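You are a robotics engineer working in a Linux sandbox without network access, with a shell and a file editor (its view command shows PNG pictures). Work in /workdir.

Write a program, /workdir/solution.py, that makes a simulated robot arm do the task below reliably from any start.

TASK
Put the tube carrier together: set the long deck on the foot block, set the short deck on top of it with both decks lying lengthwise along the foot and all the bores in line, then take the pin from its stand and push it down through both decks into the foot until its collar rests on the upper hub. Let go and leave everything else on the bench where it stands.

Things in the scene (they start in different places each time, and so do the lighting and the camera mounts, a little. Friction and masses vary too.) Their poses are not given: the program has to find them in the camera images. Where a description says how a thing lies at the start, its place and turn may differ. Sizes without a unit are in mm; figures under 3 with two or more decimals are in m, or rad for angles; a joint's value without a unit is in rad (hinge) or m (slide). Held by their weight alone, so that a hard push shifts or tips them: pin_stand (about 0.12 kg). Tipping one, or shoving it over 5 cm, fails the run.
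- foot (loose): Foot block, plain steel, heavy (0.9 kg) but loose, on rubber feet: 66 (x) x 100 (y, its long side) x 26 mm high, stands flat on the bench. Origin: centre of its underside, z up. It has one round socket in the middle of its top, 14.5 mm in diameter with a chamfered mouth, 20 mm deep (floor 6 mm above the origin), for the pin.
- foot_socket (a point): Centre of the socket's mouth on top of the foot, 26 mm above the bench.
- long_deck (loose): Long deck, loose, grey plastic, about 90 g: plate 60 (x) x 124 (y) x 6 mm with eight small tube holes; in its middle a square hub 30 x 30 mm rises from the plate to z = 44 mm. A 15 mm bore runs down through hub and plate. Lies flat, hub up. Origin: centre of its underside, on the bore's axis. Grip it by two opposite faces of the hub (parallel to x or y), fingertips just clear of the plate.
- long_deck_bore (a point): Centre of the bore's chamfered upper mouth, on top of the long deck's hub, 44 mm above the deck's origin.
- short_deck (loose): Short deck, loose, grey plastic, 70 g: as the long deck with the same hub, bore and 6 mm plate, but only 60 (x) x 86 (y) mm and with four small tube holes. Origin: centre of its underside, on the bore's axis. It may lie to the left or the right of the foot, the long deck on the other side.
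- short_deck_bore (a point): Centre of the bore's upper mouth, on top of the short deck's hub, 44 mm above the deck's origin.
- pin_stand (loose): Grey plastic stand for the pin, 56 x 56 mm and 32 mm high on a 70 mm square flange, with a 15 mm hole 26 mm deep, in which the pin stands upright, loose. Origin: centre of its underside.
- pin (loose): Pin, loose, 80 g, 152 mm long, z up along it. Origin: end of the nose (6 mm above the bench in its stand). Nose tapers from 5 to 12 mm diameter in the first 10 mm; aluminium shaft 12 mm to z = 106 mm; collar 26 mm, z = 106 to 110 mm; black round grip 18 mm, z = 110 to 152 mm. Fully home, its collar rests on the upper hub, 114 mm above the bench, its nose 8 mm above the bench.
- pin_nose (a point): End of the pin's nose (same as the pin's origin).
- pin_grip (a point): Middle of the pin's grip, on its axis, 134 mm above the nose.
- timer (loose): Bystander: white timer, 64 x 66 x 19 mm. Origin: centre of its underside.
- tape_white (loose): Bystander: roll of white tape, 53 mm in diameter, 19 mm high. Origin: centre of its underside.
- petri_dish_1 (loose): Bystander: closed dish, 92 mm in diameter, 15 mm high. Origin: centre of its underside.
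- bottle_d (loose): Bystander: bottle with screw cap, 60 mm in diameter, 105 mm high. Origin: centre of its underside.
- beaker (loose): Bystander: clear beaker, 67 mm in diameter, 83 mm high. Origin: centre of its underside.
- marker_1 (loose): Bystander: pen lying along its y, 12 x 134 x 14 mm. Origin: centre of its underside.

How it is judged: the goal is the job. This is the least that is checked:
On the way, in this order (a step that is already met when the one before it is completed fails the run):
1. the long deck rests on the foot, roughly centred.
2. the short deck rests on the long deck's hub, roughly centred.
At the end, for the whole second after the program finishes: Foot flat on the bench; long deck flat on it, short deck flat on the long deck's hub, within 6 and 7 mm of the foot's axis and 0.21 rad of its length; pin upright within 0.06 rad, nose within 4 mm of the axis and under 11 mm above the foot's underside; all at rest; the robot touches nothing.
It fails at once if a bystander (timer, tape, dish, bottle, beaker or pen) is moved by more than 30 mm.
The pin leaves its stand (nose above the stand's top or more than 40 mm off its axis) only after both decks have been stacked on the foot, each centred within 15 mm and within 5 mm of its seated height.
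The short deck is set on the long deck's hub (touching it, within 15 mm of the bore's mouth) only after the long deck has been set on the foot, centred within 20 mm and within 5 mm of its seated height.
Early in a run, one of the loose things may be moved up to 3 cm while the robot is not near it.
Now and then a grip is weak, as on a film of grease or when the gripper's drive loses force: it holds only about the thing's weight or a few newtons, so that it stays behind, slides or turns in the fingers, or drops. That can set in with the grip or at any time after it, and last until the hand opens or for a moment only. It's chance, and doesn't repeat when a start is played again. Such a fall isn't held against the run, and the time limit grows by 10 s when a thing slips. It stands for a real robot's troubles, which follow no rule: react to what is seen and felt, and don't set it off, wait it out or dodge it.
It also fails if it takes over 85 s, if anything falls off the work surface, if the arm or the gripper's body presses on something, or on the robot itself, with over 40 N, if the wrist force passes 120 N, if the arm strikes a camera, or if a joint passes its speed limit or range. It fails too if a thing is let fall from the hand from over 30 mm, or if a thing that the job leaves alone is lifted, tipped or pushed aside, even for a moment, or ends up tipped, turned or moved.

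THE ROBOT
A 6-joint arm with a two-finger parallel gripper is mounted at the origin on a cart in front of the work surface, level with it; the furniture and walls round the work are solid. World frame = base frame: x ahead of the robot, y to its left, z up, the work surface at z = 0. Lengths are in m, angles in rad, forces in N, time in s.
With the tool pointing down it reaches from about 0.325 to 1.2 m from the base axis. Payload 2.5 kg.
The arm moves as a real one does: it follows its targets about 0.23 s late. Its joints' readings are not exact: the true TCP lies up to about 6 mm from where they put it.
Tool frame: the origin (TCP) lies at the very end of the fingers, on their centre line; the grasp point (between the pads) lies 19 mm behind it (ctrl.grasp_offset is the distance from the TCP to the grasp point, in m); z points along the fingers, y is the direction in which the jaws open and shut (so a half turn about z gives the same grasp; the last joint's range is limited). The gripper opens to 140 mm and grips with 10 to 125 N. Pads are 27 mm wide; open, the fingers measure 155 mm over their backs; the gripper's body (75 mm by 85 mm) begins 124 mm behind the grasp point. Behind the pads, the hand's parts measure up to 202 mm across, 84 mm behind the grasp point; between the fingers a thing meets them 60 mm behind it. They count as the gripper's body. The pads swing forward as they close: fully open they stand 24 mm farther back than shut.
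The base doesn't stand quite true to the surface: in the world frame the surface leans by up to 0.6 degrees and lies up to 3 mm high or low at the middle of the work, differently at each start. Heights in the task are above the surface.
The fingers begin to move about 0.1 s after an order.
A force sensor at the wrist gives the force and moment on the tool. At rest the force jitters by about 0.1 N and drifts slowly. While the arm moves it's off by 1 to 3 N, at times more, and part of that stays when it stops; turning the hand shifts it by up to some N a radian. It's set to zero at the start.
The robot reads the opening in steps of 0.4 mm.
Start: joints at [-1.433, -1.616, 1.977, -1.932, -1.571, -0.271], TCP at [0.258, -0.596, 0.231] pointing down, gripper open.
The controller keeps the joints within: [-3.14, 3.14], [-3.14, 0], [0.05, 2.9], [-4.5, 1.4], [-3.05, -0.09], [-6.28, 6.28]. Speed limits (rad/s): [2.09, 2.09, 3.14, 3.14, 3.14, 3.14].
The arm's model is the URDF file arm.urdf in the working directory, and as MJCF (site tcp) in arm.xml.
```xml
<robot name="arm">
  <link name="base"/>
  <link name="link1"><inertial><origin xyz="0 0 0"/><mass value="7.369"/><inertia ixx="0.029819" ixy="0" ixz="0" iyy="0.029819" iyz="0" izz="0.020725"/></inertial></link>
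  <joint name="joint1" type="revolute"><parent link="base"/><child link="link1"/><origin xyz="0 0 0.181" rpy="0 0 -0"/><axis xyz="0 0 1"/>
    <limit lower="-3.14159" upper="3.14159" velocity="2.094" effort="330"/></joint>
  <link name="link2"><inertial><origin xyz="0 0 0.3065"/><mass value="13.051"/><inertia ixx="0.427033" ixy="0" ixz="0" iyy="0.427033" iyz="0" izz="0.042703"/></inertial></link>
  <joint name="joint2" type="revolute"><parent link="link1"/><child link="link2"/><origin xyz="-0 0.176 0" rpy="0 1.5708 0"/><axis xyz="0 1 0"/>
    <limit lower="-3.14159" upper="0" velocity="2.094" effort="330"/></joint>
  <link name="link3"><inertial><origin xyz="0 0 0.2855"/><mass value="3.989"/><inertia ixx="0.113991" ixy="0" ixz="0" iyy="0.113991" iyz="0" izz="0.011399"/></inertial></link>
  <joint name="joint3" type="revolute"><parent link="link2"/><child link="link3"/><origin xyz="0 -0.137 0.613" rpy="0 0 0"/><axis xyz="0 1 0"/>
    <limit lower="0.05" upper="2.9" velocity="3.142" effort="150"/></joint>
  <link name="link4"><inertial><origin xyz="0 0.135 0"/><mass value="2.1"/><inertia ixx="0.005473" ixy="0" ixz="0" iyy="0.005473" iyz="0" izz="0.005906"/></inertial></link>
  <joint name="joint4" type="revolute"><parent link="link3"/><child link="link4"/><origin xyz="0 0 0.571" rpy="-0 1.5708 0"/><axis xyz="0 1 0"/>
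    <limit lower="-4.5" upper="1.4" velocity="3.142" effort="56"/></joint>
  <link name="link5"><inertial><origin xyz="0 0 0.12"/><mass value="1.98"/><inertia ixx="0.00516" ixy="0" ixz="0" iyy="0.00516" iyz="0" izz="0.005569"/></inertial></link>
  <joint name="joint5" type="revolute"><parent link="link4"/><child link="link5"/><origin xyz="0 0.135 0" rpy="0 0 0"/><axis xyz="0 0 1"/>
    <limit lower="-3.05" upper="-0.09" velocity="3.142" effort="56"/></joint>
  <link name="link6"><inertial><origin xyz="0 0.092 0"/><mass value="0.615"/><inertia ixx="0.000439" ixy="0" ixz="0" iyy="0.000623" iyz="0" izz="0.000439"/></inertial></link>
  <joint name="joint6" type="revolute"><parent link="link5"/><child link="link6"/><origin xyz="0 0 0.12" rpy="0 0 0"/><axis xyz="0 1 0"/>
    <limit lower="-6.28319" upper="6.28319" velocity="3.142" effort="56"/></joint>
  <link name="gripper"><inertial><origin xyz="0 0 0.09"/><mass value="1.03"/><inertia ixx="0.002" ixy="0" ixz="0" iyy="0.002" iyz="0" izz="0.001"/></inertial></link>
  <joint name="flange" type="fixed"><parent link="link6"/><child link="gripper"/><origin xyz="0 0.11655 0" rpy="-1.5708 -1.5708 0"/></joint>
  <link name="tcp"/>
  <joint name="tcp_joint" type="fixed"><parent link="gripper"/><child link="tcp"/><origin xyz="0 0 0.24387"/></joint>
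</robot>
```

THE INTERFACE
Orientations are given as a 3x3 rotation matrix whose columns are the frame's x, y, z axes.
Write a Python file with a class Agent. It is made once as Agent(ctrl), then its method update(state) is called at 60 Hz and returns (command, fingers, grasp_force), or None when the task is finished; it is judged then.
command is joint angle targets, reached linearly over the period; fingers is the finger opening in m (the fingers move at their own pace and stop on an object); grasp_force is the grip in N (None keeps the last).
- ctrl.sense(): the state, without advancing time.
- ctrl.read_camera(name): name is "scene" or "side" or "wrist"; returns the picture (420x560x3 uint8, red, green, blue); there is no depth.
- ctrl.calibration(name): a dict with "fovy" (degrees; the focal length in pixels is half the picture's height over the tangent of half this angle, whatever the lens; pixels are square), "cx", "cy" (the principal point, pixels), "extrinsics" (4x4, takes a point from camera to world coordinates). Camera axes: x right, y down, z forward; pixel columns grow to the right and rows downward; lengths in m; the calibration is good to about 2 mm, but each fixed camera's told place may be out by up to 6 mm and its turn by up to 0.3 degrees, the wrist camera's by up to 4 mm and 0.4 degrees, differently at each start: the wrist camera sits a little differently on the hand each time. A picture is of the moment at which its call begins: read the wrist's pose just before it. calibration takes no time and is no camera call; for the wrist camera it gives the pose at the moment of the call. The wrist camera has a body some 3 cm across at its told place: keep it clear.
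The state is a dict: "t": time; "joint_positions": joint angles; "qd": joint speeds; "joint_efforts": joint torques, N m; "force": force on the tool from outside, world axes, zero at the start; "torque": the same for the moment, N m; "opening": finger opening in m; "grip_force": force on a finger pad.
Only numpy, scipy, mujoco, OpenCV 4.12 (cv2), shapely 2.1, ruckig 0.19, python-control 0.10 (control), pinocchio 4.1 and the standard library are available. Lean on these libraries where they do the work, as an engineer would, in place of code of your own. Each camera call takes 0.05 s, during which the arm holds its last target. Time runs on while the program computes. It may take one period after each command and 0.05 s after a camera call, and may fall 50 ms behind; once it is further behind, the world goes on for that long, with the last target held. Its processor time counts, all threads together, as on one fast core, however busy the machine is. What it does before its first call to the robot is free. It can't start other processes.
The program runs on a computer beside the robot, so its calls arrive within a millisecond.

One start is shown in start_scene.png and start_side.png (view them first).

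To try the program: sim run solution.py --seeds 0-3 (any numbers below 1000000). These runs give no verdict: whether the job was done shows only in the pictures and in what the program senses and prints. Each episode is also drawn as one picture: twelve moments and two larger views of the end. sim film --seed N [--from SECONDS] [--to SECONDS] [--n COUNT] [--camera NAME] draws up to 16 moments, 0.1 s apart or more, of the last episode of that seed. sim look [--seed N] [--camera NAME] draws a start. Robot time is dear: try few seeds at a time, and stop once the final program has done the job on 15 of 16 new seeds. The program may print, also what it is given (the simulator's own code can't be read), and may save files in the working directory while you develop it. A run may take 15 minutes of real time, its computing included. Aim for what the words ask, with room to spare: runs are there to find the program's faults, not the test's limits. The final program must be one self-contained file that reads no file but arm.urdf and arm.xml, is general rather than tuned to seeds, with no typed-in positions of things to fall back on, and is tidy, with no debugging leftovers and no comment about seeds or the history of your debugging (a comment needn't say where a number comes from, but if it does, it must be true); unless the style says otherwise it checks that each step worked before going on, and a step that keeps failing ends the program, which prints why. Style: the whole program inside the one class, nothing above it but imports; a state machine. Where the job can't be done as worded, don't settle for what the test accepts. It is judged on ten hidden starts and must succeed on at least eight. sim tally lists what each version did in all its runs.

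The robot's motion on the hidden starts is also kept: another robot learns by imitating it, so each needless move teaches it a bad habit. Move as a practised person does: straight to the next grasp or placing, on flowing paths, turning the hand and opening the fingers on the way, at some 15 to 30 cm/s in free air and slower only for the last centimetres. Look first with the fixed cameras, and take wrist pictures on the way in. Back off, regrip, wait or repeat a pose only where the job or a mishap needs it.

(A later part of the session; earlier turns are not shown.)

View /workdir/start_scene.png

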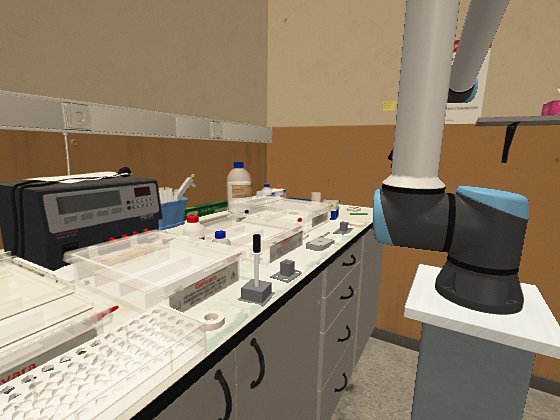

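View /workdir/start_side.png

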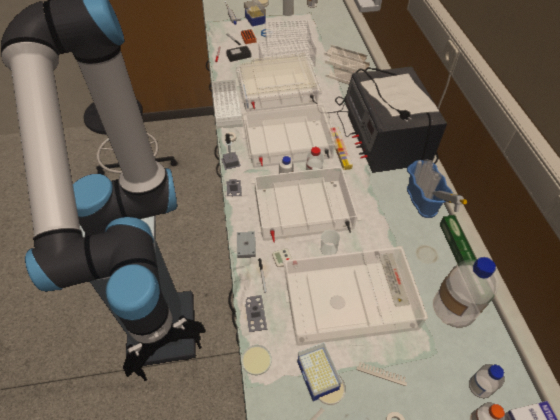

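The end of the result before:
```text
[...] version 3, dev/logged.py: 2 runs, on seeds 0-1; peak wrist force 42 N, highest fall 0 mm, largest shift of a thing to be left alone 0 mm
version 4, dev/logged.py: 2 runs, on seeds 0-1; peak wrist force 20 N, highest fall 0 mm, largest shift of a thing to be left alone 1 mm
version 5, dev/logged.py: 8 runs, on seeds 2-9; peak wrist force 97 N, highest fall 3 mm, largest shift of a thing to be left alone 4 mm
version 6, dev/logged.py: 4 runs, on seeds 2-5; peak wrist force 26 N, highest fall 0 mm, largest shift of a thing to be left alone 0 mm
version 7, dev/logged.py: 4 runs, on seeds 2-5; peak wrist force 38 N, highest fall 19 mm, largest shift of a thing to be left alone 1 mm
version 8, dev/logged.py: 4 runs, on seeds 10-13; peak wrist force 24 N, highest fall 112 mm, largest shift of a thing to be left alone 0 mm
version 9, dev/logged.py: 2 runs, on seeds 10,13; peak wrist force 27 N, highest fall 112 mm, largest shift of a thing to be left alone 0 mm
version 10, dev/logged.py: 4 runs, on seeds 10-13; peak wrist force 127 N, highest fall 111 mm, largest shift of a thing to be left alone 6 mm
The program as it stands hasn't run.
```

```bash
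cd /workdir && sed -n 826,900p solution.py; sim film --seed 10 --from 10 --to 13.3 --n 12 --camera side; sim film --seed 10 --from 10 --to 13.3 --n 12 --camera wrist; cd dev; python show.py 9729 9 20
```

```text
    def refine(self, name, pose, view, slack, frame=None, ranges=(5, 3, 2, 2)):
        """Fit a model to the picture's edges by robust Gauss-Newton steps.

        slack: expected shifts and turns in the given frame (default: level, at the part's origin).
        ranges: how many pixels to search to either side of an edge, round by round.
        A seventh unknown takes up the apparent spread of dark areas into light ones.
        """
        frame = self.pose(pose[:3, 3]) if frame is None else frame
        prior, moved = np.diag(1 / np.r_[slack, 0.3] ** 2), np.zeros(7)
        for reach in ranges:
            edges = self.edges(name, pose, view, self.project)
            seen = self.in_sight(view, edges[1])
            points, pixels, normals, weights = (column[seen] for column in edges)
            in_view = np.average(seen, weights=edges[3])
            if len(points) < 15 or in_view < 0.15:
                return SimpleNamespace(pose=pose, share=0.0, in_view=0.0, covariance=None)
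            gap, found = self.nearest_edges(view, pixels, normals, reach)
            local = (points - view.eye) @ view.axes
            pull = np.c_[normals, -np.einsum("ij,ij->i", normals, local[:, :2]) / local[:, 2]]
            pull = (pull * view.focal / local[:, 2:]) @ view.axes.T @ frame[:3, :3]
            levers = (points - frame[:3, 3]) @ frame[:3, :3]
            jacobian = np.c_[pull, np.cross(levers, pull), np.ones(len(points))]
            step, moved[6] = np.r_[np.zeros(6), moved[6]], 0.0
            for scale in reach * np.array([0.6, 0.4, 0.25, 0.2]):
                weighted = jacobian.T * found / (1 + ((gap - jacobian @ step) / scale) ** 2) ** 2
                information = weighted @ jacobian + prior
                step = np.linalg.solve(information, weighted @ gap - prior @ moved)
            moved += step
            pose = frame @ self.pose(step[:3], step[5], step[3:5]) @ np.linalg.inv(frame) @ pose
        share = np.average(found & (np.abs(gap - jacobian @ step) < 0.8), weights=weights)
        return SimpleNamespace(pose=pose, share=share, in_view=in_view, covariance=np.linalg.inv(information)[:3, :3])

    @staticmethod
    def nearest_edges(view, pixels, normals, reach):
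        """Distance along each normal to a step from dark to light, and whether there is one."""
        offsets = np.arange(-reach - 1, reach + 1.1, 0.5)
        lines = (pixels[:, None] + offsets[:, None] * normals[:, None]).astype(np.float32)
        profile = cv2.remap(view.grey, lines, None, cv2.INTER_CUBIC, borderMode=cv2.BORDER_REPLICATE)
        rise = profile[:, 2:] - profile[:, :-2]
        left, middle, right = rise[:, :-2], rise[:, 1:-1], rise[:, 2:]
        peak = (middle >= left) & (middle > right) & (middle > 3 + 0.03 * profile[:, 2:-2])
        merit = peak * np.sqrt(np.abs(middle)) / (1 + (offsets[2:-2] / reach) ** 2)
        at = np.arange(len(pixels)), merit.argmax(axis=1)
        curve = np.minimum(left[at] - 2 * middle[at] + right[at], -1e-3)
        return offsets[2:-2][at[1]] + 0.25 * (left[at] - right[at]) / curve, peak[at]
picture: /workdir/pics/part_0_10.png
picture: /workdir/pics/part_1_10.png
Traceback (most recent call last):
  File "/workdir/dev/show.py", line 6, in <module>
    A=solution.Agent(None)
  File "/workdir/solution.py", line 52, in __init__
    self.arm = mujoco.MjModel.from_xml_path("arm.xml")
               ~~~~~~~~~~~~~~~~~~~~~~~~~~~~^^^^^^^^^^^
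ValueError: ParseXML: Error opening file 'arm.xml'
```

View /workdir/pics/part_0_10.png

View /workdir/pics/part_1_10.png

```bash
cd /workdir && python dev/show.py 9729 9 16
```

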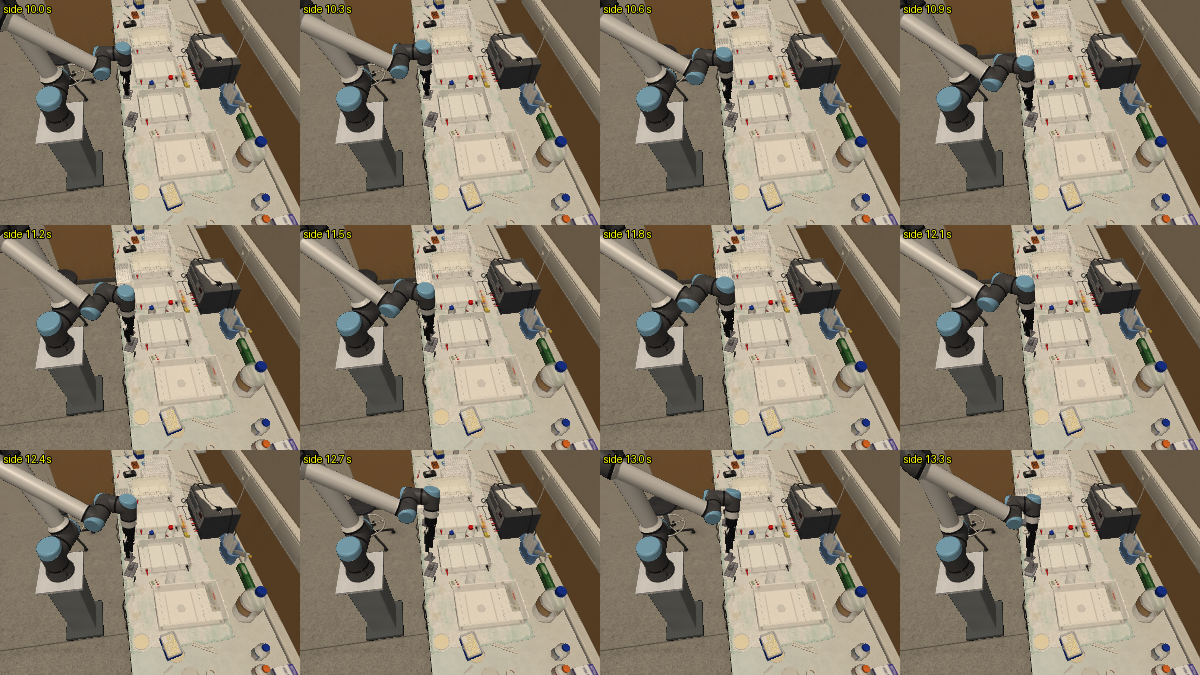

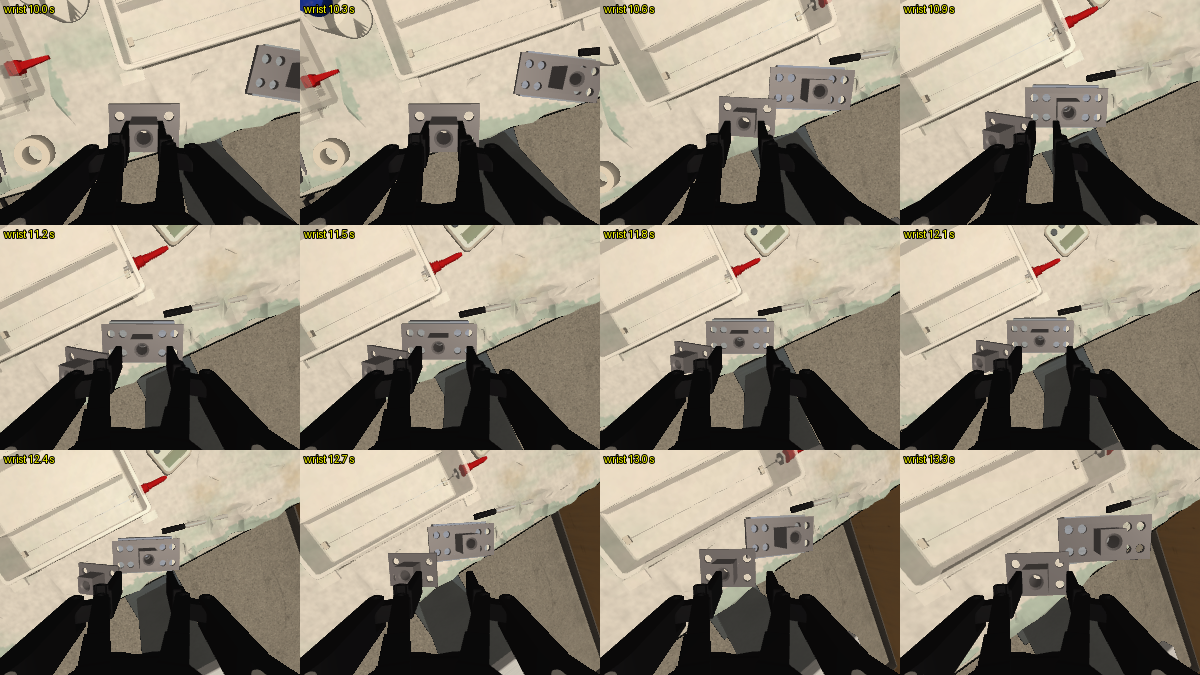

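```text
9.1 | short deck 0.98 [ 543.6 -348.8    8.5] [-0.1 -0.2 -5. ] | short deck 0.98 [ 543.5 -349.     8. ] [-0.  -0.1 -5. ] 
9.4 | short deck 1.00 [ 543.2 -349.5    7. ] [-0.1 -0.1 -4.8] | short deck 1.00 [ 543.2 -349.4    7.1] [-0.1 -0.1 -4.9] 
9.7 | short deck 1.00 [ 543.3 -349.4    6.8] [-0.1 -0.2 -5.1] | short deck 1.00 [ 543.2 -349.4    6.8] [-0.1 -0.2 -5. ] 
10.0 | short deck 1.00 [ 543.6 -349.6    7.6] [-0.1 -0.3 -5. ] | short deck 1.00 [ 543.5 -349.6    7.5] [-0.1 -0.2 -5. ] 
10.7 | H:short deck 1.00 [  0.1  -0.5 -14. ] [-0.  -0.1 -0.2] 
11.0 | H:short deck 0.90 [  0.2  -0.5 -14.6] [-0.1 -0.5 -0.2] 
11.7 | H:short deck 1.00 [  0.2  -0.5 -14.3] [-0.1 -0.4 -0.2] 
12.0 | H:short deck 0.98 [  0.3  -0.5 -14.4] [-0.1 -0.5 -0.2] | long deck 0.91 [503.  -54.   31.5] [-0.  -0.1 -7.9] | long deck 0.91 [503.  -54.   31.5] [-0.  -0.1 -7.8] 
12.3 | H:short deck 0.96 [  0.3  -0.5 -14.3] [-0.1 -0.5 -0.2] | long deck 0.96 [503.2 -54.2  32. ] [-0.1 -0.1 -7.9] | long deck 0.96 [503.2 -54.1  31.9] [-0.1 -0.1 -7.9] 
12.4 | H:short deck 0.04 [  0.2  -0.5 -13.4] [-0.1 -0.4 -0.2] | H:short deck 0.09 [  4.8  -0.5 -42.3] [-0.1 -8.8 -0.2] | long deck 1.00 [503.3 -54.3  32.7] [-0.1 -0.1 -8.2] | long deck 1.00 [503.2 -54.2  32.3] [-0.1 -0.1 -8.1] 
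13.6 | short deck 0.34 [511.1 -57.2  66.8] [ 1.8 -1.8 -8.5] | short deck 0.25 [ 488.9 -134.5   10.7] [ 7.1 -4.6 -8.8] | short deck 0.32 [ 489.9 -134.8   17.7] [16.1 -5.7 -7.7] | short deck 0.17 [ 489.5 -133.9   19.3] [17.3 12.4 -6.4] | short deck 0.15 [ 488.5 -136.3   14.8] [ 2.9 16.5 -3.9] | short deck 0.27 [510.2 -37.6  37. ] [-16.5  12.4  -8.1] | short deck 0.16 [ 489.5 -136.8   19.3] [-23.7   4.1  -4.4] | short deck 0.21 [ 492.2 -134.7   22.5] [ -8.1 -13.9  -5.2] | short deck 0.27 [ 491.6 -134.2   14.6] [  4.7 -17.3  -6.6] | short deck 0.29 [ 491.2 -131.4   24.2] [14.8 -5.4 -6.3] | short deck 0.40 [508.3 -58.2  40.4] [-2.5 -1.5 -7.9] 
14.5 | short deck 0.54 [506.3 -59.   65.2] [ 0.3 -0.  -8.7] | short deck 0.28 [ 490.3 -132.5   -4.3] [  6.4  -2.7 -11.2] | short deck 0.44 [ 491.2 -130.3   21. ] [ 20.7  -5.2 -10.9] | short deck 0.19 [ 490.2 -132.9   19.5] [ 7.  13.1 -9.9] | short deck 0.21 [ 490.1 -133.3   19.6] [  1.8  14.4 -10.5] | short deck 0.20 [ 490.6 -133.3   18.7] [-14.8  16.   -9.6] | short deck 0.23 [ 490.7 -133.1   19.5] [-19.1   3.7 -10.1] | short deck 0.30 [ 493.3 -133.8    0.5] [ -2.6 -22.8 -10. ] | short deck 0.25 [ 493.6 -133.3    8.7] [  4.3 -23.3  -9.9] | short deck 0.36 [ 492.  -128.9   28.3] [ 25.4  -7.7 -10.8] | short deck 0.34 [ 491.  -133.1   26.9] [  2.4  -0.6 -10.3] 
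15.4 | short deck 0.51 [507.7 -56.2  65. ] [-0.3 -0.4 -8.5] | short deck 0.30 [ 489.2 -136.6    8.2] [  3.8  -1.8 -10.6] | short deck 0.76 [ 492.9 -122.9   32.3] [ 40.1  -8.6 -11. ] | short deck 0.22 [ 490.2 -133.3   19.6] [21.   5.2 -2.7] | short deck 0.25 [ 494.2 -109.8   30.3] [ 1.1 15.6 -9.3] | short deck 0.41 [508.5 -38.4  33.5] [-10.9  10.3  -9.9] | short deck 0.29 [509.1 -37.7  34.4] [-17.7  -0.6  -7.5] | short deck 0.39 [508.4 -38.9  32.3] [ -4.2  -0.1 -10.8] | short deck 0.23 [ 488.8 -153.6   24.1] [ -7.9 -14.9  -8.8] | short deck 0.22 [ 492.8 -129.5   32.4] [ 17.3 -12.6  -6.7] | short deck 0.77 [504.8 -57.2  33.5] [ -0.7  -0.4 -11.4] 
15.7 | short deck 0.90 [504.6 -57.3  33. ] [ -0.7  -0.4 -11.5] | short deck 0.90 [504.7 -57.3  33.2] [ -0.7  -0.4 -11.4]
```

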